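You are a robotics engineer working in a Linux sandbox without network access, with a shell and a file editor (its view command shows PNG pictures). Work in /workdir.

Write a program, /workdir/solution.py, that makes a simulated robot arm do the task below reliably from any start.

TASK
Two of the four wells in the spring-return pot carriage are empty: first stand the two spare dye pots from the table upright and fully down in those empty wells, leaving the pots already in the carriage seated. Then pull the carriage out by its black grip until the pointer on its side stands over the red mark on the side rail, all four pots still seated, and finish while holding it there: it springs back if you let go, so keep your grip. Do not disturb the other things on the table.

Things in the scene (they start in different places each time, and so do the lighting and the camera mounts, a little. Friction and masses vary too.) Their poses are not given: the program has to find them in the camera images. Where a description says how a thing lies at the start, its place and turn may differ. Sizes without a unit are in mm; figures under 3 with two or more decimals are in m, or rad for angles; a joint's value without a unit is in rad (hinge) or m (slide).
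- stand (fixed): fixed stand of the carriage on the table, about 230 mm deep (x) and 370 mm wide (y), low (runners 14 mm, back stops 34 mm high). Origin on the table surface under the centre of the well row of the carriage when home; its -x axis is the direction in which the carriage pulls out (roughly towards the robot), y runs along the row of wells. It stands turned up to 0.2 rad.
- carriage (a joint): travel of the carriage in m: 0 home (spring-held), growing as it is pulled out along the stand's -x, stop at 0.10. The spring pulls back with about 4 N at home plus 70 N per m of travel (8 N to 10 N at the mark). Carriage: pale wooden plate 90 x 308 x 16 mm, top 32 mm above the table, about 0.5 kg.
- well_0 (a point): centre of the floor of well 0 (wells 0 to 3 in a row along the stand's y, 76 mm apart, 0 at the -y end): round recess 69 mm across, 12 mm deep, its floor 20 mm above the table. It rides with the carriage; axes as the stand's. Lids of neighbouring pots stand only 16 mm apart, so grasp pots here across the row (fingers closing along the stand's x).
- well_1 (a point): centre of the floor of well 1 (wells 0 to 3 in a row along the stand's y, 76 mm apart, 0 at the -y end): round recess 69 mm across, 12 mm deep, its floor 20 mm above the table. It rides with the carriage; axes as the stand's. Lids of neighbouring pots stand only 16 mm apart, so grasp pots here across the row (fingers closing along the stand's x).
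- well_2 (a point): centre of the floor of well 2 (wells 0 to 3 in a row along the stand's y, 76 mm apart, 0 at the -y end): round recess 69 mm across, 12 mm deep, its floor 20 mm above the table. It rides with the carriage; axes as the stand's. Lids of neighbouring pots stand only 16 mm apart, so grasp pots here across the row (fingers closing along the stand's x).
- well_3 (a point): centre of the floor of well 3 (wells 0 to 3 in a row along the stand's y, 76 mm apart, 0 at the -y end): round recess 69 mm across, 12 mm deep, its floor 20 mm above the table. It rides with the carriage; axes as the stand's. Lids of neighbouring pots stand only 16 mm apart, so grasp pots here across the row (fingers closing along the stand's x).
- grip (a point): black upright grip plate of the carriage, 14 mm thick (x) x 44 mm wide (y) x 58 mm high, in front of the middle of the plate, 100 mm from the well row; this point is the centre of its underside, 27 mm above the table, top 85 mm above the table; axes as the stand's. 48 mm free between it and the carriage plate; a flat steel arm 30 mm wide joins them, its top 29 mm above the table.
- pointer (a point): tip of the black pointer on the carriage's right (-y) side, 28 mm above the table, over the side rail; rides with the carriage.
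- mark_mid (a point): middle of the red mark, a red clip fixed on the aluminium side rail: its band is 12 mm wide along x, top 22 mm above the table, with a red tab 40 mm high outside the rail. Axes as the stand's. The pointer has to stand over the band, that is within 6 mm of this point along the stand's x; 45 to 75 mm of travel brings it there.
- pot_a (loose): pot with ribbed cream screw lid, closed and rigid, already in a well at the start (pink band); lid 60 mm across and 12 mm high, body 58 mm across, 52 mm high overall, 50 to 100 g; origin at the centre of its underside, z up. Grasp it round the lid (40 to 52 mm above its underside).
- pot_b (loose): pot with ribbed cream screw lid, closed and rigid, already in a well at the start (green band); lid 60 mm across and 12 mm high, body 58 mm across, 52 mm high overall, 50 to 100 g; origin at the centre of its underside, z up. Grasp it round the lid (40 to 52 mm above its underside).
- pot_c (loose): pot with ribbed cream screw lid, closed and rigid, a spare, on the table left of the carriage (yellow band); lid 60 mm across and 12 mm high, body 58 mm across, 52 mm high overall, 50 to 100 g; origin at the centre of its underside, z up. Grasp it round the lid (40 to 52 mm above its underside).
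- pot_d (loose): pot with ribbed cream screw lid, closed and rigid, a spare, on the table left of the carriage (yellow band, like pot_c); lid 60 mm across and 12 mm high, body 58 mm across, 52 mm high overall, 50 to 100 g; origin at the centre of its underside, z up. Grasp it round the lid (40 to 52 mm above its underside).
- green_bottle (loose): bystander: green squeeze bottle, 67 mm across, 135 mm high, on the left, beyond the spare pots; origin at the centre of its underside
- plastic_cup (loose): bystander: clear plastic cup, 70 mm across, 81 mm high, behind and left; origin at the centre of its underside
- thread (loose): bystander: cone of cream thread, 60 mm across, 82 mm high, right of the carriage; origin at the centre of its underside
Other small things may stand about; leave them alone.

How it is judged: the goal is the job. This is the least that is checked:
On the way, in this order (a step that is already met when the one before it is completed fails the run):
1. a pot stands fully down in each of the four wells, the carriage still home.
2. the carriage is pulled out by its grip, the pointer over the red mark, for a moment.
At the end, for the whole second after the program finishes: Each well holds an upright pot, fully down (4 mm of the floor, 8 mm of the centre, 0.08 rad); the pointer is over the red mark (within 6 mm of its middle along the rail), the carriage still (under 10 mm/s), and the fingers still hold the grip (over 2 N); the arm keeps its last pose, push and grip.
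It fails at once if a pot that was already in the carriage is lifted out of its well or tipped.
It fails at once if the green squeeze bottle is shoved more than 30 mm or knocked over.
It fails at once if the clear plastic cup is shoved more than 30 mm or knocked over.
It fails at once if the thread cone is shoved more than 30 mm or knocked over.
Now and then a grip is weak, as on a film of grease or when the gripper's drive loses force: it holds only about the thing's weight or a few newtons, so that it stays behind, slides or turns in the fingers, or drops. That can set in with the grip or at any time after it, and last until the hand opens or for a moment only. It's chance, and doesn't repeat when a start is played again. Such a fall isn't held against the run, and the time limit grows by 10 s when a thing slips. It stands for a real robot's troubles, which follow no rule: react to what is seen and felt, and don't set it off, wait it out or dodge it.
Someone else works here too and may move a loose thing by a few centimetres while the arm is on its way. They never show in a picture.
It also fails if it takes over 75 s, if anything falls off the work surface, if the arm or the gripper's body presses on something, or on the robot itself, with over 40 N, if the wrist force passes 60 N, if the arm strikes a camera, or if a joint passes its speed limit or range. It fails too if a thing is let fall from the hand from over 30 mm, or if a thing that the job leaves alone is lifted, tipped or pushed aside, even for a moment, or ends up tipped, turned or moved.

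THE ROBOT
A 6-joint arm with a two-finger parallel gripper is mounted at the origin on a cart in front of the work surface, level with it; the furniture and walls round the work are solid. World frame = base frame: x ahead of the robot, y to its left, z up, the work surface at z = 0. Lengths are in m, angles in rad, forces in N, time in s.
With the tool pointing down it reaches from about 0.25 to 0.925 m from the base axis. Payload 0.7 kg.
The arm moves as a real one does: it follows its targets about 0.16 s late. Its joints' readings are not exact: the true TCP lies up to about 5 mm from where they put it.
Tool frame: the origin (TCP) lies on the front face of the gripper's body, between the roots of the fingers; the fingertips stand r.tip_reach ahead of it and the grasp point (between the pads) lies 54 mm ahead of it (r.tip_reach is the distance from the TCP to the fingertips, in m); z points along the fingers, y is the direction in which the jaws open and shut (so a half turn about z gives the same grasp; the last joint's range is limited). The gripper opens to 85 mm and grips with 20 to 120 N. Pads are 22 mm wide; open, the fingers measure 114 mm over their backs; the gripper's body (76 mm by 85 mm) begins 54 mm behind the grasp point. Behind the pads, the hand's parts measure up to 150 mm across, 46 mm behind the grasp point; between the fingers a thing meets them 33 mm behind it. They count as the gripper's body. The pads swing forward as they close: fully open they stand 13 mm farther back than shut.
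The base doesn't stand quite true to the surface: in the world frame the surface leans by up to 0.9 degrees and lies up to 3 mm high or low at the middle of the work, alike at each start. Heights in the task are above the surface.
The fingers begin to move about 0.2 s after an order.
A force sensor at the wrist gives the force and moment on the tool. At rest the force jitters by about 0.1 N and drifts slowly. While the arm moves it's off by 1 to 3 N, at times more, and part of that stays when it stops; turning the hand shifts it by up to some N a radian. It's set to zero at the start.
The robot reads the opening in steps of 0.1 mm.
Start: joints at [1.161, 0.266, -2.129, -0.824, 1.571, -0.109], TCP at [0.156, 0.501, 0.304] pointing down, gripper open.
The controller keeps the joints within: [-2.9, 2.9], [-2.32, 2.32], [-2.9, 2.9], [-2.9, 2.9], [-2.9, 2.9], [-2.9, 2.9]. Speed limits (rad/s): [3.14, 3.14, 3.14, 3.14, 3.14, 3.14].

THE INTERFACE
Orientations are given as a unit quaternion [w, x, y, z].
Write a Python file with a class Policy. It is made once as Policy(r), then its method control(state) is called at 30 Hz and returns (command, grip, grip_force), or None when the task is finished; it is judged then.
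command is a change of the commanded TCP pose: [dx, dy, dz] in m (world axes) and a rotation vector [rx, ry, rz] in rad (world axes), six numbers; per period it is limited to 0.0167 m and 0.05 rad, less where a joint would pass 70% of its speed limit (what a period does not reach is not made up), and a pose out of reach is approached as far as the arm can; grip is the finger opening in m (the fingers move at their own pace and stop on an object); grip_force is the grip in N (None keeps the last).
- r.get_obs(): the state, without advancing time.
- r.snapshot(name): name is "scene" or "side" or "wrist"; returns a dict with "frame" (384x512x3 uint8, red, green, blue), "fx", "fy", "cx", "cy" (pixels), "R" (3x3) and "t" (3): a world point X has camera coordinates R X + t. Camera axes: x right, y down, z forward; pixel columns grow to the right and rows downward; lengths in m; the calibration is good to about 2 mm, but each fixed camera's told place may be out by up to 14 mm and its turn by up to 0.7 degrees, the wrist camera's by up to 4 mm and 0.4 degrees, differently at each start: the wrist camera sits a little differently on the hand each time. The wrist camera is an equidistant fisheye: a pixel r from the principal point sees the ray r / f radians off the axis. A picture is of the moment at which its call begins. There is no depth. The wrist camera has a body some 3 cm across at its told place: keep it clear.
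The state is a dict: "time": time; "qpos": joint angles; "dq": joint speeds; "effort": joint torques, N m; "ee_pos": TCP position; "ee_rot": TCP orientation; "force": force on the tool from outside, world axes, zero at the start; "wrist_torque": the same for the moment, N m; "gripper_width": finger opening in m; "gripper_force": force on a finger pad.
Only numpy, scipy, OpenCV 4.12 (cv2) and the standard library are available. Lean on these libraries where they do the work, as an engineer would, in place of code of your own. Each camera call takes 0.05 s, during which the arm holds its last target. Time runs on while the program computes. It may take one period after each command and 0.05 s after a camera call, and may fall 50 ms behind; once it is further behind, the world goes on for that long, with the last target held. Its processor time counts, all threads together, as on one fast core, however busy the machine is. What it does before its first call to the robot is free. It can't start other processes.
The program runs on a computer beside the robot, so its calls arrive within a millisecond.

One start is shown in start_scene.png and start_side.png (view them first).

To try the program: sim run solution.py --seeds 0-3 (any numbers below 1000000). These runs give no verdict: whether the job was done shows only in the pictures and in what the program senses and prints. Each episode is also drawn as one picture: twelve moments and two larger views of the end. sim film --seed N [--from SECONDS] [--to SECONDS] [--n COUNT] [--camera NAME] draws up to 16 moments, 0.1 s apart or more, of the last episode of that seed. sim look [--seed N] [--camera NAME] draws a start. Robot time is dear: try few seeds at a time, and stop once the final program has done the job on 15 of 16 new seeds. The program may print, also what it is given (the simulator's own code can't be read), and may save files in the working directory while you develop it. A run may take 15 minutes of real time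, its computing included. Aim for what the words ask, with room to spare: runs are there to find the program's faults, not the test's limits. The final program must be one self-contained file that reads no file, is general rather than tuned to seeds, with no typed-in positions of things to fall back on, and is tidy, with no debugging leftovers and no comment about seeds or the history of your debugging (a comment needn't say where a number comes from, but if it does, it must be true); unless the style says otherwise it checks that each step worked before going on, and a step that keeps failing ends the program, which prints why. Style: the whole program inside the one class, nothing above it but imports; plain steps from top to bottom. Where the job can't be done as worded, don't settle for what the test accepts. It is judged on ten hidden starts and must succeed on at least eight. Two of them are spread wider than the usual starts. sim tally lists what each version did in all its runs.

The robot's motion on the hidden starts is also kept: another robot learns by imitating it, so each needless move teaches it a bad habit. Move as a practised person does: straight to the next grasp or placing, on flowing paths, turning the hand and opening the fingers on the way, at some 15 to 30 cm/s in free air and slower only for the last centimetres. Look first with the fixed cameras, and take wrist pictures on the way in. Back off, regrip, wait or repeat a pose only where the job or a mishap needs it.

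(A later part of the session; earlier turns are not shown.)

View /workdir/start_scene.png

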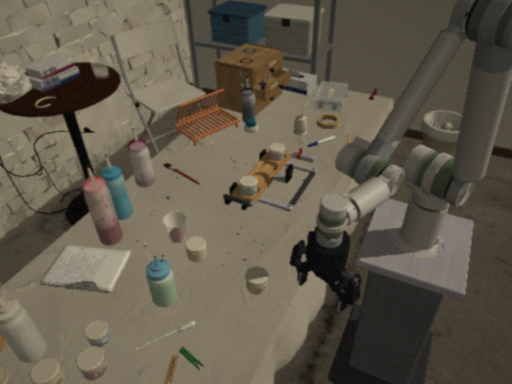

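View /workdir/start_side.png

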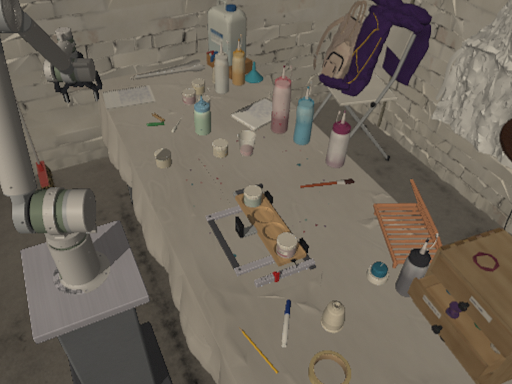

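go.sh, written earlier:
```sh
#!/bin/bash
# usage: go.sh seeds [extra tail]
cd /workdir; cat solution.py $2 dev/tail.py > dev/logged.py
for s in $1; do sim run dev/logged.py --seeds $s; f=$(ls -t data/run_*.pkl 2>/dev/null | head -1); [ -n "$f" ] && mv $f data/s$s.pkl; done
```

```bash
cd /workdir && wc -l solution.py && cat -n solution.py | sed -n 1,420p
```

```bash
cd /workdir && cat -n solution.py | sed -n 420,900p
```

```bash
cd /workdir && ls . dev data pics | head -150; cat dev/go.sh dev/tail.py dev/drop.py dev/t9.py dev/lib.py dev/t2.py
```

```text
813 solution.py
     1	import cv2
     2	import numpy as np
     3	from scipy import ndimage
     4	from scipy.spatial.transform import Rotation
     5	
     6	
     7	class Policy:
     8	    """Stands the two spare pots in the empty wells, then holds the carriage at the red mark.
     9	
    10	    The steps are generators: each yield hands one control period to the robot.
    11	    A hand pose is [x, y, z, yaw, pitch]: the grasp point, the heading of the hand's camera side and
    12	    its lean about the jaw axis. The pose of a thing is a 4x4 matrix with its origin in the middle
    13	    of the lid's top (pot) or on the table under the middle of the well row (carriage).
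    14	    """
    15	
    16	    class Failure(Exception):
    17	        """A step that cannot be done."""
    18	
    19	    UP = np.array([0.0, 0.0, 1.0])
    20	
    21	    # The things. A round shape is (radius at the top, radius at the foot, height) of its outline.
    22	    POT = (0.0292, 0.0284, 0.052)
    23	    CUP = (0.035, 0.025, 0.081)
    24	    POT_HEIGHT = 0.052
    25	    LID_WIDTH = 0.060
    26	    LID_HEIGHT = 0.012
    27	    BOTTLE_HEIGHT = 0.135
    28	    PLATE_HALF = np.array([0.045, 0.154])
    29	    PLATE_TOP = 0.032
    30	    PLATE_BOTTOM = 0.016
    31	    WELL_Y = 0.076 * (np.arange(4) - 1.5)
    32	    WELL_FLOOR = 0.020
    33	    GRIP_X = -0.100
    34	    GRIP_TOP = 0.085
    35	    GRIP_THICKNESS = 0.014
    36	    TAB_Y = -0.1855         # middle of the red mark's upright tab
    37	    UPRIGHT = 0.1           # a pot that leans less than this stands
    38	    FALLEN = 0.6            # a pot that leans more than this is not taken by its lid
    39	
    40	    # The hand.
    41	    GRASP_POINT = 0.054
    42	    LID_DEPTH = 0.012       # grasp point below the top of the lid
    43	    POT_OPENING = 0.082
    44	    POT_FORCE = 25.0
    45	    GRIP_OPENING = 0.045
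    46	    GRIP_FORCE = 45.0
    47	    GRIP_LEAN = -0.45       # lets the wrist camera see the mark while the grip is held
    48	
    49	    # The motion.
    50	    PERIOD = 1 / 30
    51	    MAX_STEP = 0.0165
    52	    MAX_TURN = 0.0495
    53	    SPEED = 0.22
    54	    TURN_SPEED = 0.85
    55	    OVERLAP = 0.35          # time for which one stroke of a path runs on into the next
    56	    CAMERA_TIME = 0.05
    57	    LOOK_EVERY = 0.22
    58	    LOOK_WITHIN = 0.17      # wrist pictures begin this far from the goal
    59	    HOVER = 0.016           # a pot is lowered by feel from this height
    60	    TOUCH_FORCE = 3.5
    61	    BUMP_FORCE = 10.0
    62	    TRIES = 4
    63	
    64	    def __init__(self, r):
    65	        self.r = r
    66	        self.state = r.get_obs()
    67	        self.sent_position = self.state["ee_pos"].copy()
    68	        self.sent_rotation = Rotation.from_quat(self.state["ee_rot"], scalar_first=True)
    69	        self.goal, self.strokes = self.hand(), []
    70	        self.opening, self.force = self.POT_OPENING, self.POT_FORCE
    71	        self.mean_force = self.state["force"]
    72	        self.look_due = False
    73	        self.plate_edges = []
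    74	        self.steps = self.job()
    75	
    76	    def control(self, state):
    77	        self.state = state
    78	        self.mean_force = 0.85 * self.mean_force + 0.15 * state["force"]
    79	        try:
    80	            next(self.steps)
    81	        except StopIteration:
    82	            return None
    83	        except self.Failure as why:
    84	            print("Stopped:", why)
    85	            return None
    86	        return self.command(), self.opening, self.force
    87	
    88	    # ------------------------------------------------------------------ the job
    89	
    90	    def job(self):
    91	        self.survey()
    92	        while self.spares:
    93	            yield from self.seat_a_pot()
    94	        yield from self.hold_at_mark()
    95	
    96	    def survey(self):
    97	        """Find the carriage, its pots, the bystanders and the spare pots with the fixed cameras."""
    98	        views = [self.picture("side"), self.picture("scene")]
    99	        found = np.array([self.find_plate(view) for view in views])
   100	        if np.linalg.norm(found[0, :2] - found[1, :2]) > 0.07:
   101	            raise self.Failure("the fixed cameras do not agree on where the carriage is")
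   102	        x, y, yaw = found.mean(axis=0)
   103	        self.carriage = self.pose([x, y, 0], [0, 0, yaw])
   104	        for view, seen in zip(views, found):
   105	            view["eye"] = view["eye"] + [x - seen[0], y - seen[1], 0]
   106	        scores = [self.shape_map(views, self.seat(k) + self.square(0.012, 0.003), self.POT).max() for k in range(4)]
   107	        self.filled = set(np.argsort(scores)[2:].tolist())
   108	        self.bottle, self.cup = self.find_bystanders(views)
   109	        self.spares = self.find_spares(views)
   110	        if len(self.spares) < 2:
   111	            raise self.Failure("cannot see two spare pots")
   112	
   113	    def seat_a_pot(self):
   114	        """Bring the nearest spare pot to the farthest empty well."""
   115	        self.spares.sort(key=lambda lid: -np.linalg.norm(lid[:2] - self.goal[:2]))
   116	        start = self.spares.pop()
   117	        self.pot = self.pose(start)
   118	        well = min(set(range(4)) - self.filled)
   119	        for _ in range(2 * self.TRIES):
   120	            placed = False
   121	            if (yield from self.pick()):
   122	                if self.lean(self.pot) < self.UPRIGHT:
   123	                    placed = yield from self.place(well)
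   124	                else:
   125	                    yield from self.stand_up(start)
   126	            if not placed:
   127	                yield from self.find_pot_again()
   128	            seated = [k for k in range(4) if k not in self.filled and self.is_seated(self.pot, k)]
   129	            if seated:
   130	                self.filled.update(seated)
   131	                return
   132	        raise self.Failure(f"could not seat a pot in well {well}")
   133	
   134	    def pick(self):
   135	        """Reach for the pot, following it with the wrist camera, and close on it.
   136	
   137	        A standing pot is taken by its lid, a fallen one round its middle.
   138	        """
   139	        fallen, yaw = self.lean(self.pot) > self.FALLEN, None
   140	
   141	        def aim():
   142	            nonlocal yaw
   143	            if fallen:
   144	                middle, axis = self.middle(self.pot), self.pot[:3, 2]
   145	                return np.r_[middle + 0.008 * self.UP, self.within_wrist_range(np.arctan2(axis[1], axis[0]), middle), 0.35]
   146	            yaw = self.free_yaw(yaw)
   147	            return np.r_[self.pot[:3, 3] - self.LID_DEPTH * self.UP, yaw, 0]
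   148	
   149	        self.opening = self.POT_OPENING
   150	        height = max(aim()[2] + 0.087, self.tallest_on_way(aim(), 0.11) + 0.035)
   151	        if not (yield from self.reach(aim, height, self.watch_pot)):
   152	            return False
   153	        self.held = np.linalg.inv(self.hand_frame(self.goal)) @ self.pot
   154	        return (yield from self.close(self.LID_WIDTH, self.POT_FORCE))
   155	
   156	    def place(self, well):
   157	        """Carry the pot to a well, set it down by feel, let go and check that it is seated."""
   158	
   159	        def aim():
   160	            hand = np.r_[0, 0, 0, self.row_yaw(), 0]
   161	            hand[:3] = self.seat(well) + self.HOVER * self.UP - (self.hand_frame(hand) @ self.held)[:3, 3]
   162	            return hand
   163	
   164	        for _ in range(2):
   165	            height = self.tallest_on_way(aim(), 0.085) + 0.02 + self.POT_HEIGHT - self.LID_DEPTH
   166	            if (yield from self.reach(aim, height, self.watch_carry, width=self.LID_WIDTH)):
   167	                yield from self.touch_down()
   168	            if not self.watch_carry():
   169	                return False
   170	            print("down", (self.pot[:3, 3] - self.seat(well)) * 1000)
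   171	            if self.is_seated(self.pot, well):
   172	                break
   173	        else:
   174	            if self.pot[2, 3] > self.seat(well)[2] + 0.025:
   175	                raise self.Failure(f"something is in the way above well {well}")
   176	        yield from self.release()
   177	        self.pot, score = self.fit_pot(self.picture("wrist"), self.pose(self.pot[:3, 3]))
   178	        print("seated", (self.pot[:3, 3] - self.seat(well)) * 1000, score)
   179	        return score > 0.45 and self.is_seated(self.pot, well)
   180	
   181	    def stand_up(self, start):
   182	        """Put a leaning or fallen pot down near where it started, so nearly upright that it settles on its foot."""
   183	        hand = np.r_[self.free_spot(start), self.goal[3], 0]
   184	        if self.lean(self.pot) > self.FALLEN:
   185	            hand[3:] = self.row_yaw() + np.pi, max(self.goal[4] - self.lean(self.pot), -0.87)
   186	        pot = self.hand_frame(hand) @ self.held
   187	        hand[2] += self.carriage[2, 3] + self.HOVER + self.middle_height(self.lean(pot)) - self.middle(pot)[2]
   188	        height = self.tallest_on_way(hand, 0.11) + 0.065
   189	        if (yield from self.reach(lambda: hand, height, lambda: True, width=self.LID_WIDTH)):
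   190	            yield from self.touch_down()
   191	        self.pot = self.hand_frame(self.hand()) @ self.held
   192	        if self.holds(self.LID_WIDTH):
   193	            yield from self.release()
   194	            self.stroke(np.r_[-0.07 * self.hand_frame(self.goal)[:3, 2], 0, 0], 0.8)
   195	            yield from self.wait(0.6)
   196	
   197	    def find_pot_again(self):
   198	        """After a mishap, open the hand and look for the pot: from close by, then from higher up."""
   199	        yield from self.release()
   200	        around = self.middle(self.pot)
   201	        for height, radius in ((0.15, 0.06), (0.25, 0.14)):
   202	            self.stroke([0, 0, max(height - self.goal[2], 0), 0, 0])
   203	            yaw = self.goal[3]
   204	            spot = around[:2] - (radius - 0.06) / 2 * np.array([np.cos(yaw), np.sin(yaw)])
   205	            self.stroke(np.r_[spot, self.goal[2], yaw, 0] - self.goal, delay=max(self.time_left() - self.OVERLAP, 0))
   206	            yield from self.wait(self.time_left() + 0.1)
   207	            view = self.picture("wrist")
   208	            self.fit_carriage(view)
   209	            pot = self.search_pot(view, around, radius)
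   210	            if pot is not None:
   211	                self.pot = pot
   212	                return
   213	        raise self.Failure("lost sight of the pot")
   214	
   215	    def hold_at_mark(self):
   216	        """Take the grip and pull; if the hold gives way, ease the carriage home and take it anew."""
   217	        self.mark = None
   218	        for _ in range(self.TRIES):
   219	            if (yield from self.take_grip()):
   220	                home = self.goal, self.carriage
   221	                if (yield from self.pull()):
   222	                    return
   223	                self.halt()
   224	                self.stroke(home[0] - self.goal, 1.2)
   225	                yield from self.wait(3.0, self.arrived)
   226	                self.carriage = home[1]
   227	            self.opening = self.GRIP_OPENING
   228	            yield from self.wait(1.0, lambda: abs(self.state["gripper_width"] - self.GRIP_OPENING) < 0.005)
   229	        raise self.Failure("could not hold the carriage at the mark")
   230	
   231	    def take_grip(self):
   232	        """Close across the grip plate, so that a finger lies behind it, reading the mark on the way."""
   233	
   234	        def aim():
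   235	            grip = self.to_world(self.carriage, [self.GRIP_X, 0, self.GRIP_TOP - 0.017])
   236	            hand = np.r_[grip, self.row_yaw(), self.GRIP_LEAN]
   237	            hand[:3] -= self.held[1, 3] * self.hand_frame(hand)[:3, 1]     # the lids showed where the jaws meet
   238	            return hand
   239	
   240	        if self.mark is None or np.linalg.norm(aim() - self.goal) > 0.01:
   241	            if not (yield from self.reach(aim, self.GRIP_TOP + 0.04, self.watch_mark, opening=self.GRIP_OPENING)):
   242	                return False
   243	        yield from self.wait(0.1)
   244	        self.free_force = self.mean_force
   245	        self.watch_mark()
   246	        return self.mark is not None and (yield from self.close(self.GRIP_THICKNESS, self.GRIP_FORCE))
   247	
   248	    def pull(self):
   249	        """Draw the carriage out until the wrist camera shows the pointer over the mark."""
   250	        inward, to_go, give = self.carriage[:3, 0], self.to_go(), 0.0025
   251	        for _ in range(self.TRIES):
   252	            self.stroke(np.r_[-(to_go + give) * inward, 0, 0], 0.4 + abs(to_go) / 0.1)
   253	            end = self.now() + self.time_left() + 0.4
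   254	            while self.now() < end:
   255	                yield
   256	                if not self.holds(self.GRIP_THICKNESS) or self.state["gripper_force"] < self.GRIP_FORCE / 4:
   257	                    return False
   258	                strain = self.state["force"] - self.free_force
   259	                strain -= (strain @ inward) * inward
   260	                self.goal = self.goal + np.r_[1e-5 * (strain - np.clip(strain, -5, 5)), 0, 0]
   261	            self.carriage = self.pose(-to_go * inward) @ self.carriage
   262	            view = self.picture("wrist")
   263	            self.carriage = self.fit_slide(view)
   264	            self.find_mark(view)
   265	            to_go, give = self.to_go(), 0.0
   266	            print("to go", to_go, self.state["force"] - self.free_force, self.state["gripper_force"])
   267	            if abs(to_go) < 0.0025:
   268	                return True
   269	        return False
   270	
   271	    # ------------------------------------------------------------------ watching on the way
   272	
   273	    def watch_pot(self):
   274	        """Follow the pot that the hand is making for; False if it is not under the arriving hand."""
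   275	        view = self.picture("wrist")
   276	        lid = self.pot[:3, 3]
   277	        # Starting a little high, the fit meets the lid's outer edge before the ring on its top.
   278	        window = self.square(0.06, 0.004) + 0.004 * self.UP
   279	        pot, score = self.match_pot(view, self.apart_from(lid + window, self.other_pots()), self.pot)
   280	        print("pot", round(self.now(), 2), pot[:3, 3].round(4), round(score, 2))
   281	        if score < 0.5 or abs(pot[2, 3] - lid[2]) > 0.02:
   282	            return np.linalg.norm((view["hand"][:3, 3] - lid)[:2]) > 0.02
   283	        self.pot = pot
   284	        for n, spare in enumerate(self.spares):
   285	            if np.linalg.norm(spare - lid) < 0.14:
   286	                neighbour, score = self.match_pot(view, self.apart_from(spare + window, [pot[:3, 3]]), np.eye(4))
   287	                print("nb", neighbour[:3, 3], spare, score)
   288	                if score > 0.65 and abs(neighbour[2, 3] - spare[2]) < 0.015:
   289	                    self.spares[n] = neighbour[:3, 3]
   290	        return True
   291	
   292	    def watch_carry(self):
   293	        """Follow the carriage and the pot's place in the hand; False if the pot is gone."""
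   294	        self.pot = self.hand_frame(self.hand()) @ self.held
   295	        if not self.holds(self.LID_WIDTH):
   296	            return False
   297	        view = self.picture("wrist")
   298	        pot, score = self.fit_pot(view, self.pot)
   299	        slides = np.mgrid[-0.002:0.003:0.002, -0.006:0.007:0.002, -0.026:0.02:0.002].reshape(3, -1).T
   300	        slid, slid_score = self.match_pot(view, self.to_world(view["hand"], slides + [self.held[0, 3], 0, 0]), pot)
   301	        if slid_score > score + 0.1:
   302	            pot, score = slid, slid_score
   303	        if score > 0.45:
   304	            self.pot, self.held[:3, 3] = pot, self.to_local(view["hand"], pot[:3, 3])
   305	        self.fit_carriage(view)
   306	        print("carry", round(self.now(), 2), (self.held[:3, 3] * 1000).round(1), round(score, 2), round(self.state["gripper_force"]), self.carriage[:3, 3].round(4), round(self.row_yaw(), 3))
   307	        return True
   308	
   309	    def watch_mark(self):
   310	        """Follow the carriage and look for the mark."""
   311	        view = self.picture("wrist")
   312	        self.fit_carriage(view)
   313	        self.find_mark(view)
   314	        print("mark", round(self.now(), 2), self.mark is not None and self.to_go(), self.carriage[:3, 3].round(4), round(self.row_yaw(), 3))
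   315	        return True
   316	
   317	    # ------------------------------------------------------------------ planning
   318	
   319	    def seat(self, well):
   320	        """Where the top of the lid is when a pot is fully down in this well."""
   321	        return self.to_world(self.carriage, [0, self.WELL_Y[well], self.WELL_FLOOR + self.POT_HEIGHT])
   322	
   323	    def middle(self, pot):
   324	        return self.to_world(pot, -self.POT_HEIGHT / 2 * self.UP)
   325	
   326	    def middle_height(self, lean):
   327	        """Height of a pot's middle above its lowest point."""
   328	        return self.POT_HEIGHT / 2 * abs(np.cos(lean)) + self.LID_WIDTH / 2 * np.sin(lean)
   329	
   330	    def end_for_end(self, pot):
   331	        return pot @ self.pose(-self.POT_HEIGHT * self.UP, [np.pi, 0, 0])
   332	
   333	    def lean(self, pot):
   334	        return np.arccos(np.clip(pot[2, 2], -1, 1))
   335	
   336	    def is_seated(self, pot, well):
   337	        error = pot[:3, 3] - self.seat(well)
   338	        return np.linalg.norm(error[:2]) < 0.0075 and abs(error[2]) < 0.005 and self.lean(pot) < self.UPRIGHT
   339	
   340	    def to_go(self):
   341	        """Travel that brings the pointer, which lies in line with the wells, over the mark."""
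   342	        return -self.to_local(self.carriage, self.mark)[0]
   343	
   344	    def row_yaw(self):
   345	        """Hand yaw with the jaws across the row and the camera towards the pointer."""
   346	        return np.arctan2(self.carriage[1, 0], self.carriage[0, 0]) - np.pi / 2
   347	
   348	    def other_pots(self):
   349	        return self.spares + [self.seat(k) for k in self.filled]
   350	
   351	    def apart_from(self, lids, pots):
   352	        """Which of the lid positions neither these pots nor the bystanders take up."""
   353	        taken = np.array(pots + [self.cup, self.bottle * [1, 1, 0.5]])
   354	        return (np.linalg.norm(lids[:, None] - taken, axis=-1) > 0.045).all(axis=1)
   355	
   356	    def obstacles(self):
   357	        """Rows of [x, y, top, radius] for all that the hand has to keep clear of."""
   358	        rows = [[*lid, self.LID_WIDTH / 2] for lid in self.other_pots()]
   359	        rows += [[*self.bottle, 0.036], [*self.cup, 0.038]]
   360	        rows += [[*self.to_world(self.carriage, [self.GRIP_X, 0, self.GRIP_TOP]), 0.023]]
   361	        rows += [[*self.to_world(self.carriage, [x, y, 0.04]), 0.02]
   362	                 for x in (-0.025, 0.04) for y in np.linspace(-0.17, 0.17, 11)]
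   363	        return np.array(rows)
   364	
   365	    def free_spot(self, start):
   366	        """A place near this one with room for a pot and for the hand leaning away from it to the right."""
   367	        spots = (start + self.square(0.06, 0.02)).reshape(-1, 1, 3)
   368	        things = self.obstacles()
   369	        gaps = self.distance_to_segment(things[:, :2], spots[..., :2], spots[..., :2] - 0.1 * self.carriage[:2, 1]) - things[:, 3]
   370	        costs = np.linalg.norm(spots[:, 0] - start, axis=1) + 10 * np.maximum(0.09 - gaps.min(axis=1), 0)
   371	        return spots[costs.argmin(), 0]
   372	
   373	    def within_wrist_range(self, yaw, position):
   374	        """The nearest yaw to this one that the last joint allows at this position."""
   375	        middle = np.arctan2(position[1], position[0]) - 0.11
   376	        return middle + np.clip((yaw - middle + np.pi) % (2 * np.pi) - np.pi, -2.75, 2.75)
   377	
   378	    def tallest_on_way(self, target, width):
   379	        """Top of the tallest thing within this width of the straight way to the target."""
   380	        things = self.obstacles()
   381	        near = self.distance_to_segment(things[:, :2], self.goal[:2], target[:2]) < width
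   382	        return things[near, 2].max(initial=self.PLATE_TOP)
   383	
   384	    def free_yaw(self, chosen):
   385	        """Grasp yaw that keeps the open hand off the pot's neighbours with the least turning.
   386	
   387	        A yaw chosen before is kept unless it has become clearly worse than the best.
   388	        """
   389	        things, lid = self.obstacles(), self.pot[:3, 3]
   390	        things = things[things[:, 2] > lid[2] - 0.035]
   391	        yaws = self.row_yaw() + np.arange(-0.3, 2.8, 0.05)
   392	        half_span = np.interp(things[:, 2] - lid[2], [0, 0.035], [0.045, 0.062])
   393	        jaws = half_span[:, None] * np.c_[-np.sin(yaws), np.cos(yaws)][:, None]
   394	        gaps = self.distance_to_segment(things[:, :2], lid[:2] - jaws, lid[:2] + jaws) - things[:, 3] - 0.015
   395	        costs = 5 * (yaws - self.row_yaw()) ** 2 + (yaws - self.goal[3]) ** 2
   396	        costs += 1e5 * (np.maximum(0.025 - gaps, 0) ** 2).sum(axis=1)
   397	        if chosen is not None and np.interp(chosen, yaws, costs) < costs.min() + 10:
   398	            return chosen
   399	        return yaws[costs.argmin()]
   400	
   401	    # ------------------------------------------------------------------ moving
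   402	
   403	    def reach(self, aim, height, watch, opening=None, width=None):
   404	        """Go up, across and down to aim() in one arch, steering by watch() on the way.
   405	
   406	        The fingers go to the opening on the way down. False if watch() says so, if the hand
   407	        bumps into something, or if a thing of this width is no longer between the fingers.
   408	        """
   409	        target = aim()
   410	        if height > self.goal[2]:
   411	            self.stroke([0, 0, height - self.goal[2], 0, 0])
   412	        self.stroke(np.r_[target[:2], height, target[3:]] - self.goal, delay=max(self.time_left() - self.OVERLAP, 0))
   413	        free_force, end, next_look = None, np.inf, self.now() + self.LOOK_EVERY
   414	        while self.now() < end:
   415	            away = self.planned(self.now()) - self.goal
   416	            self.look_due = self.now() > next_look and np.hypot(*away[:2]) < self.LOOK_WITHIN and abs(away[3]) < 1.0
   417	            yield
   418	            look, self.look_due, going_down = self.look_due, False, free_force is not None
   419	            if going_down and np.linalg.norm(self.state["force"] - free_force) > self.BUMP_FORCE:
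   420	                print("bump", round(self.now(), 2), self.state["force"], free_force)
```

```text
   420	                print("bump", round(self.now(), 2), self.state["force"], free_force)
   421	                self.halt()
   422	                return False
   423	            if (width and not self.holds(width)) or (look and not watch()):
   424	                print("lost", round(self.now(), 2))
   425	                self.brake()
   426	                return False
   427	            if look:
   428	                change = aim() - target
   429	                target, size = target + change, np.linalg.norm(change * [1, 1, 1, 0.1, 0.1])
   430	                if going_down and size > 0.012:
   431	                    print("replan", size)
   432	                    self.brake()
   433	                    return (yield from self.reach(aim, height, watch, opening, width))
   434	                self.stroke(change, 0.25 + size / 0.1)
   435	                next_look = self.now() + self.LOOK_EVERY
   436	            to_come = self.goal - self.planned(self.now() + 0.25)
   437	            if not going_down and np.linalg.norm(to_come * [1, 1, 0, 0.1, 0.1]) < 0.003:
   438	                self.stroke([0, 0, target[2] - self.goal[2], 0, 0])
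   439	                self.opening = opening or self.opening
   440	                free_force, end = self.mean_force, self.now() + self.time_left() - (0.15 if width else 0)
   441	        return True
   442	
   443	    def touch_down(self):
   444	        """Go slowly down from the hover until the wrist feels the touch."""
   445	        free = self.mean_force[2]
   446	        self.stroke([0, 0, -self.HOVER - 0.001, 0, 0], 0.7)
   447	        self.stroke([0, 0, -0.005, 0, 0], 0.6, delay=0.6)
   448	        yield from self.wait(1.5, lambda: self.state["force"][2] - free > self.TOUCH_FORCE)
   449	        self.halt()
   450	
   451	    def release(self):
   452	        """Open the fingers until they are clear of a pot."""
   453	        self.opening = self.POT_OPENING
   454	        yield from self.wait(1.0, lambda: not self.holds(self.LID_WIDTH))
   455	
   456	    def close(self, width, force):
   457	        """Close the fingers; tells whether they have stopped on a thing of this width."""
   458	        self.opening, self.force = 0.0, force
   459	        yield from self.wait(1.2, lambda: self.state["gripper_width"] < width + 0.005)
   460	        yield from self.wait(0.06)
   461	        return self.holds(width) and self.state["gripper_force"] > force / 4
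   462	
   463	    def holds(self, width):
   464	        return abs(self.state["gripper_width"] - width) < 0.005
   465	
   466	    def wait(self, seconds, done=lambda: False):
   467	        """Let the motion run on for this long or until done()."""
   468	        end = self.now() + seconds
   469	        while not done() and self.now() < end:
   470	            yield
   471	
   472	    def stroke(self, change, duration=None, delay=0.0):
   473	        """Add a smooth stroke to the motion. Strokes that overlap in time blend into a curve."""
   474	        change = np.asarray(change, float)
   475	        if duration is None:
   476	            duration = max(0.3 + np.linalg.norm(change[:3]) / self.SPEED, np.linalg.norm(change[3:]) / self.TURN_SPEED)
   477	        self.strokes.append((self.now() + delay, duration, change))
   478	        self.goal = self.goal + change
   479	
   480	    def planned(self, time):
   481	        return self.goal - sum(change * (1 + np.cos(np.pi * np.clip((time - start) / duration, 0, 1))) / 2
   482	                               for start, duration, change in self.strokes)
   483	
   484	    def command(self):
   485	        """This period's step along the planned motion."""
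   486	        time = self.now()
   487	        self.strokes = [(start, duration, change) for start, duration, change in self.strokes if start + duration > time]
   488	        lead = self.PERIOD + self.look_due * self.CAMERA_TIME / 2       # a picture holds the target for longer
   489	        frame = self.hand_frame(self.planned(time + lead))
   490	        step = frame[:3, 3] - self.GRASP_POINT * frame[:3, 2] - self.sent_position
   491	        turn = (Rotation.from_matrix(frame[:3, :3]) * self.sent_rotation.inv()).as_rotvec()
   492	        step /= max(1, np.linalg.norm(step) / self.MAX_STEP)
   493	        turn /= max(1, np.linalg.norm(turn) / self.MAX_TURN)
   494	        self.sent_position = self.sent_position + step
   495	        self.sent_rotation = Rotation.from_rotvec(turn) * self.sent_rotation
   496	        return np.r_[step, turn]
   497	
   498	    def brake(self):
   499	        """Drop the planned motion and let the arm run out."""
   500	        self.goal, self.strokes = self.planned(self.now()), []
   501	
   502	    def halt(self):
   503	        """Drop the planned motion and hold the hand where it is, so that it presses no further."""
   504	        self.goal, self.strokes = self.hand(), []
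   505	
   506	    def time_left(self):
   507	        return max([start + duration - self.now() for start, duration, _ in self.strokes], default=0.0)
   508	
   509	    def arrived(self):
   510	        return not self.strokes and np.linalg.norm(self.state["dq"]) < 0.02
   511	
   512	    def now(self):
   513	        return self.r.get_obs()["time"]
   514	
   515	    def hand(self):
   516	        """The hand pose that the joints report."""
   517	        state = self.r.get_obs()
   518	        rotation = Rotation.from_quat(state["ee_rot"], scalar_first=True)
   519	        yaw, pitch, _ = rotation.as_euler("ZYX")
   520	        yaw += 2 * np.pi * np.round((state["qpos"][0] - state["qpos"][5] - yaw) / (2 * np.pi))
   521	        return np.r_[state["ee_pos"] + rotation.apply(self.GRASP_POINT * self.UP), yaw, pitch]
   522	
   523	    def hand_frame(self, hand):
   524	        return self.pose(hand[:3], Rotation.from_euler("ZYX", [hand[3], hand[4], np.pi]).as_rotvec())
   525	
   526	    # ------------------------------------------------------------------ finding things
   527	
   528	    def find_plate(self, view):
   529	        """[x, y, yaw] of the carriage: the best match of a wooden rectangle in a plan view."""
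   530	        step = 0.004
   531	        area = self.grid(np.arange(0.2, 0.9, step), np.arange(-0.5, 0.5, step), self.PLATE_TOP - 0.004)
   532	        wood = self.sample(view, view["wood"], area)
   533	        wood = np.clip((wood - np.median(wood) - 0.1) / 0.15, 0, 1)
   534	        cells = self.grid(np.arange(-30, 31) * step, np.arange(-48, 49) * step, 0)
   535	        matches = []
   536	        for yaw in np.arange(-0.4, 0.41, 0.02):
   537	            plate = (abs(self.to_local(self.pose([0, 0, 0], [0, 0, yaw]), cells)[..., :2]) < self.PLATE_HALF).all(axis=-1)
   538	            _, score, _, (column, row) = cv2.minMaxLoc(cv2.matchTemplate(wood, np.float32(plate), cv2.TM_CCOEFF))
   539	            matches.append((score / plate.sum(), *area[row + 30, column + 48, :2], yaw))
   540	        return max(matches)[1:]
   541	
   542	    def find_bystanders(self, views):
   543	        """Tops of the bottle, known by its blue cap, and of the cup, known by its shape and pink dye."""
   544	        area = self.grid(np.arange(0.35, 0.83, 0.006), np.arange(0.05, 0.65, 0.006), 0)
   545	
   546	        def tint(weights, height):
   547	            plans = np.array([self.sample(view, view["log"], area + height * self.UP) @ weights for view in views])
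   548	            plans = np.clip((plans - np.median(plans, axis=(1, 2), keepdims=True)) / 0.15, 0, 1)
   549	            return ndimage.gaussian_filter(plans, (0, 3, 3))
   550	
   551	        bottle = tint([-0.5, 0, 0.5], self.BOTTLE_HEIGHT - 0.025).min(axis=0)
   552	        cup = tint([0.5, -1, 0.5], 0.015).mean(axis=0) * self.shape_map(views, area + self.CUP[2] * self.UP, self.CUP)
   553	        spots = area.reshape(-1, 3)
   554	        return spots[bottle.argmax()] + self.BOTTLE_HEIGHT * self.UP, spots[cup.argmax()] + self.CUP[2] * self.UP
   555	
   556	    def find_spares(self, views):
   557	        """Lid positions of the two likeliest pots on the table between the carriage and the bottle."""
   558	        local = self.grid(np.arange(-0.4, 0.24, 0.005), np.arange(0, 0.65, 0.005), self.POT_HEIGHT)
   559	        area = self.to_world(self.carriage, local)
   560	        score = self.shape_map(views, area, self.POT)
   561	        score[(abs(local[..., :2]) < self.PLATE_HALF + 0.02).all(axis=-1)] = 0
   562	        score[area[..., 1] > self.bottle[1] + 0.05] = 0
   563	        for x, y, _ in (self.bottle, self.cup):
   564	            score[np.hypot(area[..., 0] - x, area[..., 1] - y) < 0.04] = 0
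   565	        peaks = (score == ndimage.maximum_filter(score, 19)) & (score > 0.45)
   566	        return list(area[peaks][np.argsort(-score[peaks])[:2]])
   567	
   568	    def search_pot(self, views, around, radius):
   569	        """The pot near this point, however it has come to rest, and the score of its fit.
   570	
   571	        Random poses are scored in all the views, and the best of them varied ever more finely.
   572	        """
   573	        views = [dict(view, grey=view["log"][..., 2]) for view in views]     # in blue, pots stand out from wood
   574	        random = np.random.default_rng(0)
   575	        middles = np.r_[around[:2], 0] + random.uniform([-radius, -radius, 0.02], [radius, radius, 0.07], (20, 1000, 3))
   576	        axes = self.unit(random.normal(size=middles.shape))
   577	        scores = np.array([self.rest_scores(views, *batch, 0.004) for batch in zip(middles, axes)])
   578	        for slack, keep in ((0.004, 500), (0.003, 300), (0.003, 200), (0.002, 100), (0.002, 60), (0.0015, 30), (0.001, 30)):
   579	            best = np.argsort(-scores.ravel())[:keep]
   580	            steps = np.r_[0, np.full(15, slack)][:, None, None]
   581	            middles = middles.reshape(-1, 3)[best] + steps * random.normal(0, 0.8, (16, keep, 3))
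   582	            axes = self.unit(axes.reshape(-1, 3)[best] + steps * random.normal(0, 35, (16, keep, 3)))
   583	            scores = self.rest_scores(views, middles.reshape(-1, 3), axes.reshape(-1, 3), slack).reshape(16, keep)
   584	            middles, axes, scores = (a[scores.argmax(axis=0), np.arange(keep)] for a in (middles, axes, scores))
   585	        middle, axis = middles[scores.argmax()], axes[scores.argmax()]
   586	        pot = self.pose(middle + self.POT_HEIGHT / 2 * axis, Rotation.align_vectors(axis, self.UP)[0].as_rotvec())
   587	        fits = [self.fit_pot(views, guess, free=True) for guess in (pot, self.end_for_end(pot))]
   588	        pot, score = max(fits, key=lambda fit: fit[1] + 0.1 * fit[0][2, 2])
   589	        print("search", round(self.now(), 2), round(scores.max(), 2), [round(f[1], 2) for f in fits], self.middle(pot), pot[:3, 2])
   590	        return pot, score
   591	
   592	    def rest_scores(self, views, middles, axes, slack):
   593	        """Scores for a pot with these middles and axes: its outline must show, and no wood or black inside."""
   594	        across = self.unit(np.cross(axes, [0.8, 0.6, 0]))
   595	        turns = np.stack([across, np.cross(axes, across), axes], axis=-1)
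   596	        inside = middles[:, None] + 0.02 * np.r_[np.eye(3), -np.eye(3)]
   597	        scores = -1.0 * ~self.apart_from(middles + self.POT_HEIGHT / 2 * self.UP, self.other_pots())
   598	        for view in views:
   599	            cloth = np.median(view["log"][:200:4, ::4], axis=(0, 1))
   600	            colours = self.sample(view, view["log"], inside) - cloth
   601	            foreign = (colours @ [0.5, 0.5, -1] > 0.22) | (colours.mean(axis=-1) < -0.9)
   602	            outline = self.shape_scores(view, middles + self.POT_HEIGHT / 2 * axes, self.POT, turns, slack, doubt=20)
   603	            scores += (outline - 0.5 * foreign.mean(axis=1)) / len(views)
   604	        return scores
   605	
   606	    def find_mark(self, view):
   607	        """Locate the mark along the rail by its red tab, if that is in plain view."""
   608	        xs = np.arange(-0.11, 0.05, 0.00025)
   609	        line = self.to_world(self.carriage, self.grid(xs, np.array([self.TAB_Y]), 0.033))
   610	        red = self.sample(view, view["log"], line)[:, 0] @ [1, -1, 0]
   611	        tab = xs[red > max(0.5, red.max() / 2)]
   612	        if self.in_frame(view, line[red.argmax()]).all() and len(tab) and 0.008 < np.ptp(tab) < 0.018:
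   613	            self.mark = self.to_world(self.carriage, [(tab[0] + tab[-1]) / 2, self.TAB_Y, 0.033])
   614	
   615	    def fit_carriage(self, view):
   616	        """Refine the carriage pose on the plate's outline in this and the last few pictures."""
   617	        carriage = self.carriage
   618	        for reach in (0.006 if self.plate_edges else 0.03, 0.004):
   619	            local, planes = self.find_plate_edges(view, carriage, reach)
   620	            edges = self.plate_edges[-5:] + [(local, planes)]
   621	            weights = np.concatenate([np.full(len(e[0]), 0.5 ** (len(edges) - n - 1)) for n, e in enumerate(edges)])
   622	            carriage = self.fit_pose(carriage, *map(np.concatenate, zip(*edges)), weights,
   623	                                     [0.02, 0.02, 0.003, 0.002, 0.002, 0.02])
   624	        if np.sum(abs(self.misses(carriage, local, planes)) < 0.0015) >= 25:
   625	            shift = carriage[:3, 3] - self.carriage[:3, 3]     # the fixed cameras were this far out
   626	            self.spares = [lid + shift for lid in self.spares]
   627	            self.bottle, self.cup = self.bottle + shift, self.cup + shift
   628	            self.carriage, self.plate_edges = carriage, edges
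   629	
   630	    def fit_slide(self, view):
   631	        """The carriage pose refined along its slide only, on the plate's front edge."""
   632	        local, planes = self.find_plate_edges(view, self.carriage, 0.012)
   633	        front = local[:, 0] == -self.PLATE_HALF[0]
   634	        if front.sum() < 8:
   635	            raise self.Failure("cannot see the carriage to check the pointer")
   636	        inward = self.carriage[:3, 0]
   637	        shift = np.median(self.misses(self.carriage, local[front], planes[front]) / (planes[front, :3] @ inward))
   638	        return self.pose(shift * inward) @ self.carriage
   639	
   640	    def find_plate_edges(self, view, carriage, reach):
   641	        """Points of the plate's outline that show in the picture, and the planes they are seen in."""
   642	        half_x, half_y = self.PLATE_HALF
   643	        sides = [([s * half_x, y], [s, 0]) for s in (-1, 1) for y in np.linspace(-0.148, 0.148, 50)]
   644	        ends = [([x, s * half_y], [0, s]) for s in (-1, 1) for x in np.linspace(-0.04, 0.04, 21)]
   645	        spots, outward = np.array(sides + ends).transpose(1, 0, 2)
   646	        eye = self.to_local(carriage, view["eye"])
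   647	        side_face_seen = ((eye[:2] - spots) * outward).sum(axis=1) > 0
   648	        local = np.c_[spots, np.where(side_face_seen, self.PLATE_BOTTOM, self.PLATE_TOP)]
   649	        along = np.cross(self.UP, np.c_[outward, np.zeros(len(spots))])
   650	        planes, good = self.find_edges(view, view["wood"], carriage, local, along, reach, 0.12, signed=True)
   651	        rise = (self.WELL_FLOOR + self.POT_HEIGHT - local[:, 2:]) / (eye[2] - local[:, 2:])
   652	        for k in self.filled:
   653	            good &= self.distance_to_segment([0, self.WELL_Y[k]], spots, spots + rise * (eye[:2] - spots)) > 0.036
   654	        return local[good], planes[good]
   655	
   656	    def match_pot(self, view, lids, like, others):
   657	        """Fit a pot turned like this one, from the best of the lid positions that the others leave free."""
   658	        lids = lids.reshape(-1, 3)
   659	        lids = lids[self.apart_from(lids, others)]
   660	        if len(lids) == 0:
   661	            return like, 0.0
   662	        best = lids[self.shape_scores(view, lids, self.POT, like[:3, :3]).argmax()]
   663	        return self.fit_pot([view], self.pose(best - like[:3, 3]) @ like)
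   664	
   665	    def fit_pot(self, views, pot, free=False):
   666	        """Refine a pot's place, and if free its turn, on its outline; also gives the score, 1 at best."""
   667	        for reach in (0.0025, 0.002, 0.0015):
   668	            edges = []
   669	            for view in views:
   670	                local, along, seen = (a[0] for a in self.outline(self.to_local(pot, view["eye"])[None], self.POT, 48))
   671	                planes, good = self.find_edges(view, view["grey"], pot, local, along, reach, 0.025)
   672	                edges.append((local[seen & good], planes[seen & good]))
   673	            local, planes = map(np.concatenate, zip(*edges))
   674	            depth_shows = np.ptp(local[:, 2]) > 0.01 if len(local) else False     # not from the lid alone
   675	            spread = [0.02, 0.02, 0.01 if depth_shows else 0.0003] + 3 * [0.15 if free else 0.0002]
   676	            pot = self.fit_pose(pot, local, planes, 1.0, spread)
   677	        return pot, np.mean([self.shape_scores(view, pot[None, :3, 3], self.POT, pot[:3, :3], 0.0008) for view in views])
   678	
   679	    # ------------------------------------------------------------------ matching outlines
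   680	
   681	    def shape_map(self, views, tops, shape):
   682	        """How well all these views agree on an upright shape at each cell of a grid of positions."""
   683	        maps = [self.shape_scores(view, tops.reshape(-1, 3), shape, np.eye(3)).reshape(tops.shape[:2]) for view in views]
   684	        return ndimage.gaussian_filter(np.mean([ndimage.maximum_filter(m, 3) for m in maps], axis=0), 0.7)
   685	
   686	    def shape_scores(self, view, tops, shape, turn, slack=0.0018, doubt=0):
   687	        """For each position, how well the picture's edges run along the outline of the shape there."""
   688	        blur = max(1.0, slack * view["fx"] / np.linalg.norm(tops.mean(axis=0) - view["eye"]))
   689	        grey = cv2.GaussianBlur(view["grey"], (0, 0), blur)
   690	        slope = cv2.merge([cv2.Sobel(grey, -1, 1, 0, scale=blur / 8), cv2.Sobel(grey, -1, 0, 1, scale=blur / 8)])
   691	        local, along, seen = self.outline(((view["eye"] - tops)[:, None] @ turn)[:, 0], shape, 24)
   692	        used, back = seen.any(axis=0), np.swapaxes(turn, -1, -2)
   693	        points, along, seen = tops[:, None] + local[:, used] @ back, along[:, used] @ back, seen[:, used]
   694	        pixels = self.project(view, points)
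   695	        run = self.unit(self.project(view, points + 0.001 * along) - pixels)
   696	        slope = cv2.remap(slope, pixels, None, cv2.INTER_LINEAR)
   697	        total = (slope ** 2).sum(axis=-1)
   698	        fit = (total - 2 * (slope * run).sum(axis=-1) ** 2) / (total + 0.008 ** 2)
   699	        return (fit * seen).sum(axis=1) / (seen.sum(axis=1) + doubt)
   700	
   701	    def outline(self, eyes, shape, count):
   702	        """Points on a round shape's rims and sides, the outline's direction there, and which show.
   703	
   704	        The eyes are given in the shape's frame. The lower edge of the lid counts only in a view
   705	        from the side, where it tells the two ends of a pot apart.
   706	        """
   707	        top, foot, height = shape
   708	        distance, above = np.hypot(eyes[:, :1], eyes[:, 1:2]), eyes[:, 2:]
   709	        spread = np.arccos(top / np.maximum(top, distance))
   710	        ring = np.linspace(-np.pi, np.pi, count, endpoint=False)
   711	        arc = ring[abs(ring) < 1.35]
   712	        flanks = np.repeat([-1, 1], count // 8)
   713	        down = np.r_[np.full(count, 0.02), np.ones(count), np.full(len(arc), self.LID_HEIGHT / height),
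   714	                     np.tile(np.linspace(0.3, 0.85, count // 8), 2)]
   715	        angle = np.arctan2(eyes[:, 1:2], eyes[:, :1]) + np.c_[np.tile(np.r_[ring, ring, arc], (len(eyes), 1)), spread * flanks]
   716	        radius, cos, sin = top + (foot - top) * down, np.cos(angle), np.sin(angle)
   717	        points = np.stack(np.broadcast_arrays(radius * cos, radius * sin, -height * down), axis=-1)
   718	        along = np.stack([-sin, cos, 0 * sin], axis=-1)
   719	        along[:, -len(flanks):] = self.UP
   720	        near_side = (abs(ring) < 0.92 * spread) & (spread > 0.8)
   721	        return points, along, np.c_[near_side | (above > 0), near_side | (above < -height),
   722	                                    np.tile(abs(above + height / 2) < 0.7 * distance, len(arc)), np.tile(spread > 0.8, len(flanks))]
   723	
   724	    def find_edges(self, view, image, pose, local, along, reach, contrast, signed=False):
   725	        """Search across a model's outline for steps in the image (if signed, falling outwards).
   726	
   727	        Gives the plane [normal, distance] through the eye and each step, and which steps are clear.
   728	        """
   729	        points, along = self.to_world(pose, local), along @ pose[:3, :3].T
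   730	        outward = self.unit(np.cross(points - view["eye"], along))
   731	        offsets = np.arange(-reach - 0.002, reach + 0.002, 0.00025)
   732	        lines = points[:, None] + offsets[:, None] * outward[:, None]
   733	        profiles = np.mean([self.sample(view, image, lines + s * along[:, None]) for s in (-0.001, 0, 0.001)], axis=0)
   734	        steps = -7 * ndimage.gaussian_filter1d(profiles, 2, order=1, mode="nearest")
   735	        steps = steps if signed else abs(steps)
   736	        best = (steps * np.exp(-0.5 * (offsets / reach) ** 2))[:, 8:-8].argmax(axis=1) + 8
   737	        rows = np.arange(len(points))
   738	        found = lines[rows, best]
   739	        normals = self.unit(np.cross(found - view["eye"], along))
   740	        return np.c_[normals, normals @ view["eye"]], (steps[rows, best] > contrast) & self.in_frame(view, found)
   741	
   742	    def fit_pose(self, pose, local, planes, weights, spread):
   743	        """Move a pose, by about spread at most, so that its points lie in their planes, ignoring strays."""
   744	        noise = 0.0007
   745	        arms = local @ pose[:3, :3].T
   746	        matrix = np.c_[planes[:, :3], np.cross(arms, planes[:, :3])] / noise
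   747	        miss = self.misses(pose, local, planes) / noise
   748	        change = np.zeros(6)
   749	        for scale in (30, 10, 5, 3, 2, 1, 1, 1):
   750	            weighted = matrix.T * weights / (1 + ((matrix @ change - miss) / scale) ** 2)
   751	            change = np.linalg.solve(weighted @ matrix + np.diag(np.power(spread, -2.0)), weighted @ miss)
   752	        turn = Rotation.from_rotvec(change[3:]) * Rotation.from_matrix(pose[:3, :3])
   753	        return self.pose(pose[:3, 3] + change[:3], turn.as_rotvec())
   754	
   755	    def misses(self, pose, local, planes):
   756	        return planes[:, 3] - (self.to_world(pose, local) * planes[:, :3]).sum(axis=1)
   757	
   758	    # ------------------------------------------------------------------ cameras and geometry
   759	
   760	    def picture(self, name):
   761	        """A picture in log colours, with its brightness and a wood tint that shadows hardly change."""
   762	        hand = self.hand_frame(self.hand())
   763	        view = self.r.snapshot(name)
   764	        log = cv2.log(view["frame"].astype(np.float32) + 12)
   765	        red, green, blue = cv2.split(log)
   766	        return dict(view, hand=hand, fisheye=name == "wrist", eye=-view["R"].T @ view["t"],
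   767	                    log=log, grey=(red + green + blue) / 3, wood=(red + green) / 2 - blue)
   768	
   769	    def in_frame(self, view, points):
   770	        pixels = self.project(view, points)
   771	        return ((pixels > 3) & (pixels < np.subtract(view["grey"].shape[::-1], 4))).all(axis=-1)
   772	
   773	    def sample(self, view, image, points):
   774	        return cv2.remap(image, self.project(view, points), None, cv2.INTER_LINEAR, borderMode=cv2.BORDER_REPLICATE)
   775	
   776	    @staticmethod
   777	    def project(view, points):
   778	        x, y, z = np.moveaxis(np.float32((points - view["eye"]) @ view["R"].T), -1, 0)
   779	        radius = np.hypot(x, y) + 1e-9
   780	        scale = np.arctan2(radius, z) / radius if view["fisheye"] else 1 / z
   781	        return np.float32(np.stack([view["fx"] * scale * x + view["cx"], view["fy"] * scale * y + view["cy"]], axis=-1))
   782	
   783	    @staticmethod
   784	    def pose(position, rotvec=(0, 0, 0)):
   785	        pose = np.eye(4)
   786	        pose[:3, :3], pose[:3, 3] = Rotation.from_rotvec(rotvec).as_matrix(), position
   787	        return pose
   788	
   789	    @staticmethod
   790	    def to_world(pose, points):
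   791	        return np.asarray(points) @ pose[:3, :3].T + pose[:3, 3]
   792	
   793	    @staticmethod
   794	    def to_local(pose, points):
   795	        return (points - pose[:3, 3]) @ pose[:3, :3]
   796	
   797	    @staticmethod
   798	    def grid(xs, ys, z):
   799	        return np.stack(np.broadcast_arrays(xs[:, None], ys[None, :], z), axis=-1)
   800	
   801	    def square(self, half, step):
   802	        offsets = np.arange(-half, half + step / 2, step)
   803	        return self.grid(offsets, offsets, 0)
   804	
   805	    @staticmethod
   806	    def unit(vectors):
   807	        return vectors / (np.linalg.norm(vectors, axis=-1, keepdims=True) + 1e-9)
   808	
   809	    @staticmethod
   810	    def distance_to_segment(points, start, end):
   811	        span = end - start
   812	        share = np.clip(((points - start) * span).sum(axis=-1) / ((span ** 2).sum(axis=-1) + 1e-12), 0, 1)
   813	        return np.linalg.norm(points - start - share[..., None] * span, axis=-1)
```

```text
.:
data
dev
pics
solution.py
start_scene.png
start_side.png

data:
fly.pkl
look
looks.pkl
out1.txt
out2.txt
s0.pkl
s1.pkl
s10.pkl
s11.pkl
s12.pkl
s14.pkl
s2.pkl
s20.pkl
s3.pkl
s5.pkl
s7.pkl
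s8.pkl
sdrop3.pkl
sdrop7.pkl
sdrop8.pkl
start_219952180.pkl

dev:
d1.py
drop.py
go.sh
lib.py
logged.py
off.py
per.py
pots.py
probe0.py
probe1.py
prof.py
reg.py
show.py
t1.py
t10.py
t2.py
t3.py
t4.py
t5.py
t6.py
t7.py
t8.py
t9.py
tail.py
v.py

pics:
crop.png
film_10_1.png
film_11_2.png
film_12_5.png
film_13_11.png
film_14_8.png
film_15_14.png
film_16_8.png
film_17_3.png
film_18_6.png
film_19_7.png
film_2_0.png
film_3_0.png
film_4_0.png
film_5_10.png
film_6_10.png
film_7_12.png
film_8_20.png
film_9_20.png
m_side.png
o.png
o1.png
scene_big.png
side_big.png
wrist_big.png
#!/bin/bash
# usage: go.sh seeds [extra tail]
cd /workdir; cat solution.py $2 dev/tail.py > dev/logged.py
for s in $1; do sim run dev/logged.py --seeds $s; f=$(ls -t data/run_*.pkl 2>/dev/null | head -1); [ -n "$f" ] && mv $f data/s$s.pkl; done


import pickle as _pk, time as _tm
_Base = Policy; np.set_printoptions(precision=4, suppress=True)
class _Tap:
    def __init__(s, r): s._r = r; s.pics = []; s.tip_reach = r.tip_reach
    def get_obs(s): return s._r.get_obs()
    def snapshot(s, n):
        o = s._r.get_obs(); c = s._r.snapshot(n); s.pics.append(dict(c, obs=o, name=n)); return c
class Policy(_Base):
    def __init__(s, r):
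        s._log = []; super().__init__(_Tap(r))
    def picture(s, name):
        v = super().picture(name)
        s.r.pics[-1]['est'] = {k: (getattr(s, k).copy() if isinstance(getattr(s, k, None), np.ndarray) else None) for k in ('carriage', 'pot', 'held', 'mark')}
        return v
    def control(s, st):
        try:
            out = super().control(st)
        except Exception:
            import traceback; print(traceback.format_exc()); out = None
        s._log.append((st, s.sent_position.copy(), s.opening, s.goal.copy()))
        if out is None:
            for n in ('wrist', 'side'): s.picture(n)
            _pk.dump((s._log, s.r.pics), open('/workdir/data/run_%d.pkl' % (_tm.time() * 10 % 1e8), 'wb'))
        return out

_Real = Policy
class Policy(_Real):
    """dev only: lets the pot go at set places to exercise the recovery"""
    _drops = DROPS
    def control(s, st):
        out = super().control(st)
        if out is None: return out
        if s._drops and s.opening == 0 and s.holds(.06) and hasattr(s, 'held'):
            y = s.to_local(s.carriage, s.hand()[:3])
            if y[1] < s._drops[0] and y[2] > .1:
                s._drops = s._drops[1:]; s._until = st['time'] + .08; print('DROP', st['time'], y)
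        if st['time'] < getattr(s, '_until', 0): return out[0], .08, out[2]
        return out
from off import *
def draw(p,v,pot,col,im):
    local, along, seen = (a[0] for a in p.outline(p.to_local(pot, v["eye"])[None], p.POT, 48))
    dots(im,p.project(v,p.to_world(pot,local[seen])),col); dots(im,p.project(v,pot[:3,3]),col,r=3)
def run(name,pairs,around,spares,filled,rad=.1):
    log,pics=pickle.load(open(f'data/s{name}.pkl','rb')); p=Policy(R(pics[0])); p.spares=[np.array(x) for x in spares]; p.filled=filled; p.cup=np.array([.75,.225,.08]); p.bottle=np.array([.5,.6,.135])
    for ts in pairs:
        cs=[min(pics,key=lambda c:abs(c['obs']['time']-t)) for t in ts]; vs=[view(p,c) for c in cs]; p.carriage=cs[-1]['est']['carriage']
        t0=time.process_time(); print(name,ts,'%.3f'%np.linalg.norm(vs[0]['eye']-vs[1]['eye']),end=' '); pot,sc=p.search_pot(vs,np.array(around),rad); print('   %.2fs'%(time.process_time()-t0))
        for c,v in zip(cs,vs): im=c['frame'].copy(); draw(p,v,pot,(255,0,0),im); ims.append(im)
ims=[]
if __name__=='__main__':
    run('drop8',[(6.47,7.83),(7.83,9.76)],(.42,.21),[(.468,.262,.048)],{1,3})
    run('drop7',[(6.83,7.94),(16.21,18.86)][:1],(.52,.08),[],{0,2})
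    run('drop7',[(16.21,18.86)],(.4,.35),[],{0,2})
    run('drop3',[(6.73,9.79),(6.73,8.28),(7.47,7.79),(14.56,15.19)],(.52,.05),[],{1,3})
    run('12',[(11.6,13.6)],(.68,.17),[],{0,2,3})
    run('2',[(2.4,3.35)],(.46,.33),[],{0,2})
    tile(ims,4)
import pickle,glob,cv2,numpy as np
def proj(c,X,fish=False):
    P=X@np.array(c['R']).T+c['t']
    if fish:
        r=np.hypot(P[...,0],P[...,1])+1e-9; k=np.arctan2(r,P[...,2])/r
    else: k=1/P[...,2]
    return np.stack([c['fx']*P[...,0]*k+c['cx'],c['fy']*P[...,1]*k+c['cy']],-1).astype(np.float32)
def ortho(c,z,x0,x1,y0,y1,s,fish=False,yaw=0,org=(0,0)):
    # rows: x decreasing; cols: y decreasing
    xs=np.arange(x1,x0,-s); ys=np.arange(y1,y0,-s)
    X,Y=np.meshgrid(xs,ys,indexing='ij')
    P=np.stack([org[0]+np.cos(yaw)*X-np.sin(yaw)*Y,org[1]+np.sin(yaw)*X+np.cos(yaw)*Y,X*0+z],-1)
    return cv2.remap(c['frame'],proj(c,P,fish),None,cv2.INTER_CUBIC)
def grid(im,x1,y1,s,step=.1):
    im=im.copy()
    for x in np.arange(np.floor(x1/step)*step,x1-im.shape[0]*s,-step):
        v=int(round((x1-x)/s)); cv2.line(im,(0,v),(im.shape[1],v),(0,0,255),1); cv2.putText(im,'%.2f'%x,(0,v-2),0,.4,(255,255,0))
    for y in np.arange(np.floor(y1/step)*step,y1-im.shape[1]*s,-step):
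        u=int(round((y1-y)/s)); cv2.line(im,(u,0),(u,im.shape[0]),(0,0,255),1); cv2.putText(im,'%.2f'%y,(u+2,12),0,.4,(255,255,0))
    return im
from lib import *
import sys,time; sys.path.insert(0,'.')
from solution import Policy
np.set_printoptions(precision=3,suppress=True,linewidth=200)
L=pickle.load(open('data/looks.pkl','rb')); ims=[]
class R:
    def __init__(s,d): s.d=d
    def get_obs(s): return L[0]['obs']
    def snapshot(s,n): return s.d[n]
if __name__=='__main__':
  for i in range(41):
    p=Policy(R(L[i])); t0=time.process_time(); p.survey(); dt=time.process_time()-t0
    im=ortho(L[i]['side'],.03,.25,.85,-.35,.65,.0025)
    px=lambda x,y:(int((.65-y)/.0025),int((.85-x)/.0025))
    for x,y,top,r in p.obstacles(): cv2.circle(im,px(x,y),int(r/.0025),(255,0,0) if top>.08 else (0,255,0) if top>.05 else (0,0,255),1)
    ys=[]
    for k in range(2):
        p.spares.sort(key=lambda lid: -np.linalg.norm(lid[:2] - p.goal[:2])); p.pot=p.pose(p.spares.pop()); y=p.free_yaw(None); ys.append(y-p.row_yaw())
        j=.057*np.array([-np.sin(y),np.cos(y)]); cv2.line(im,px(*(p.pot[:2,3]-j)),px(*(p.pot[:2,3]+j)),(255,255,0) if k==0 else (0,255,255),3)
        p.goal=np.r_[p.seat(1),p.row_yaw(),0]
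    print(i,p.carriage[:2,3],p.filled,p.bottle[:2],p.cup[:2],np.array(ys),'%.2f'%dt)
    cv2.putText(im,str(i),(0,20),0,.6,(255,255,0)); ims.append(im)
  ims=ims[1:]
  cv2.imwrite('pics/o.png',np.vstack([np.hstack(ims[i:i+5]) for i in range(0,40,5)])[...,::-1])
```

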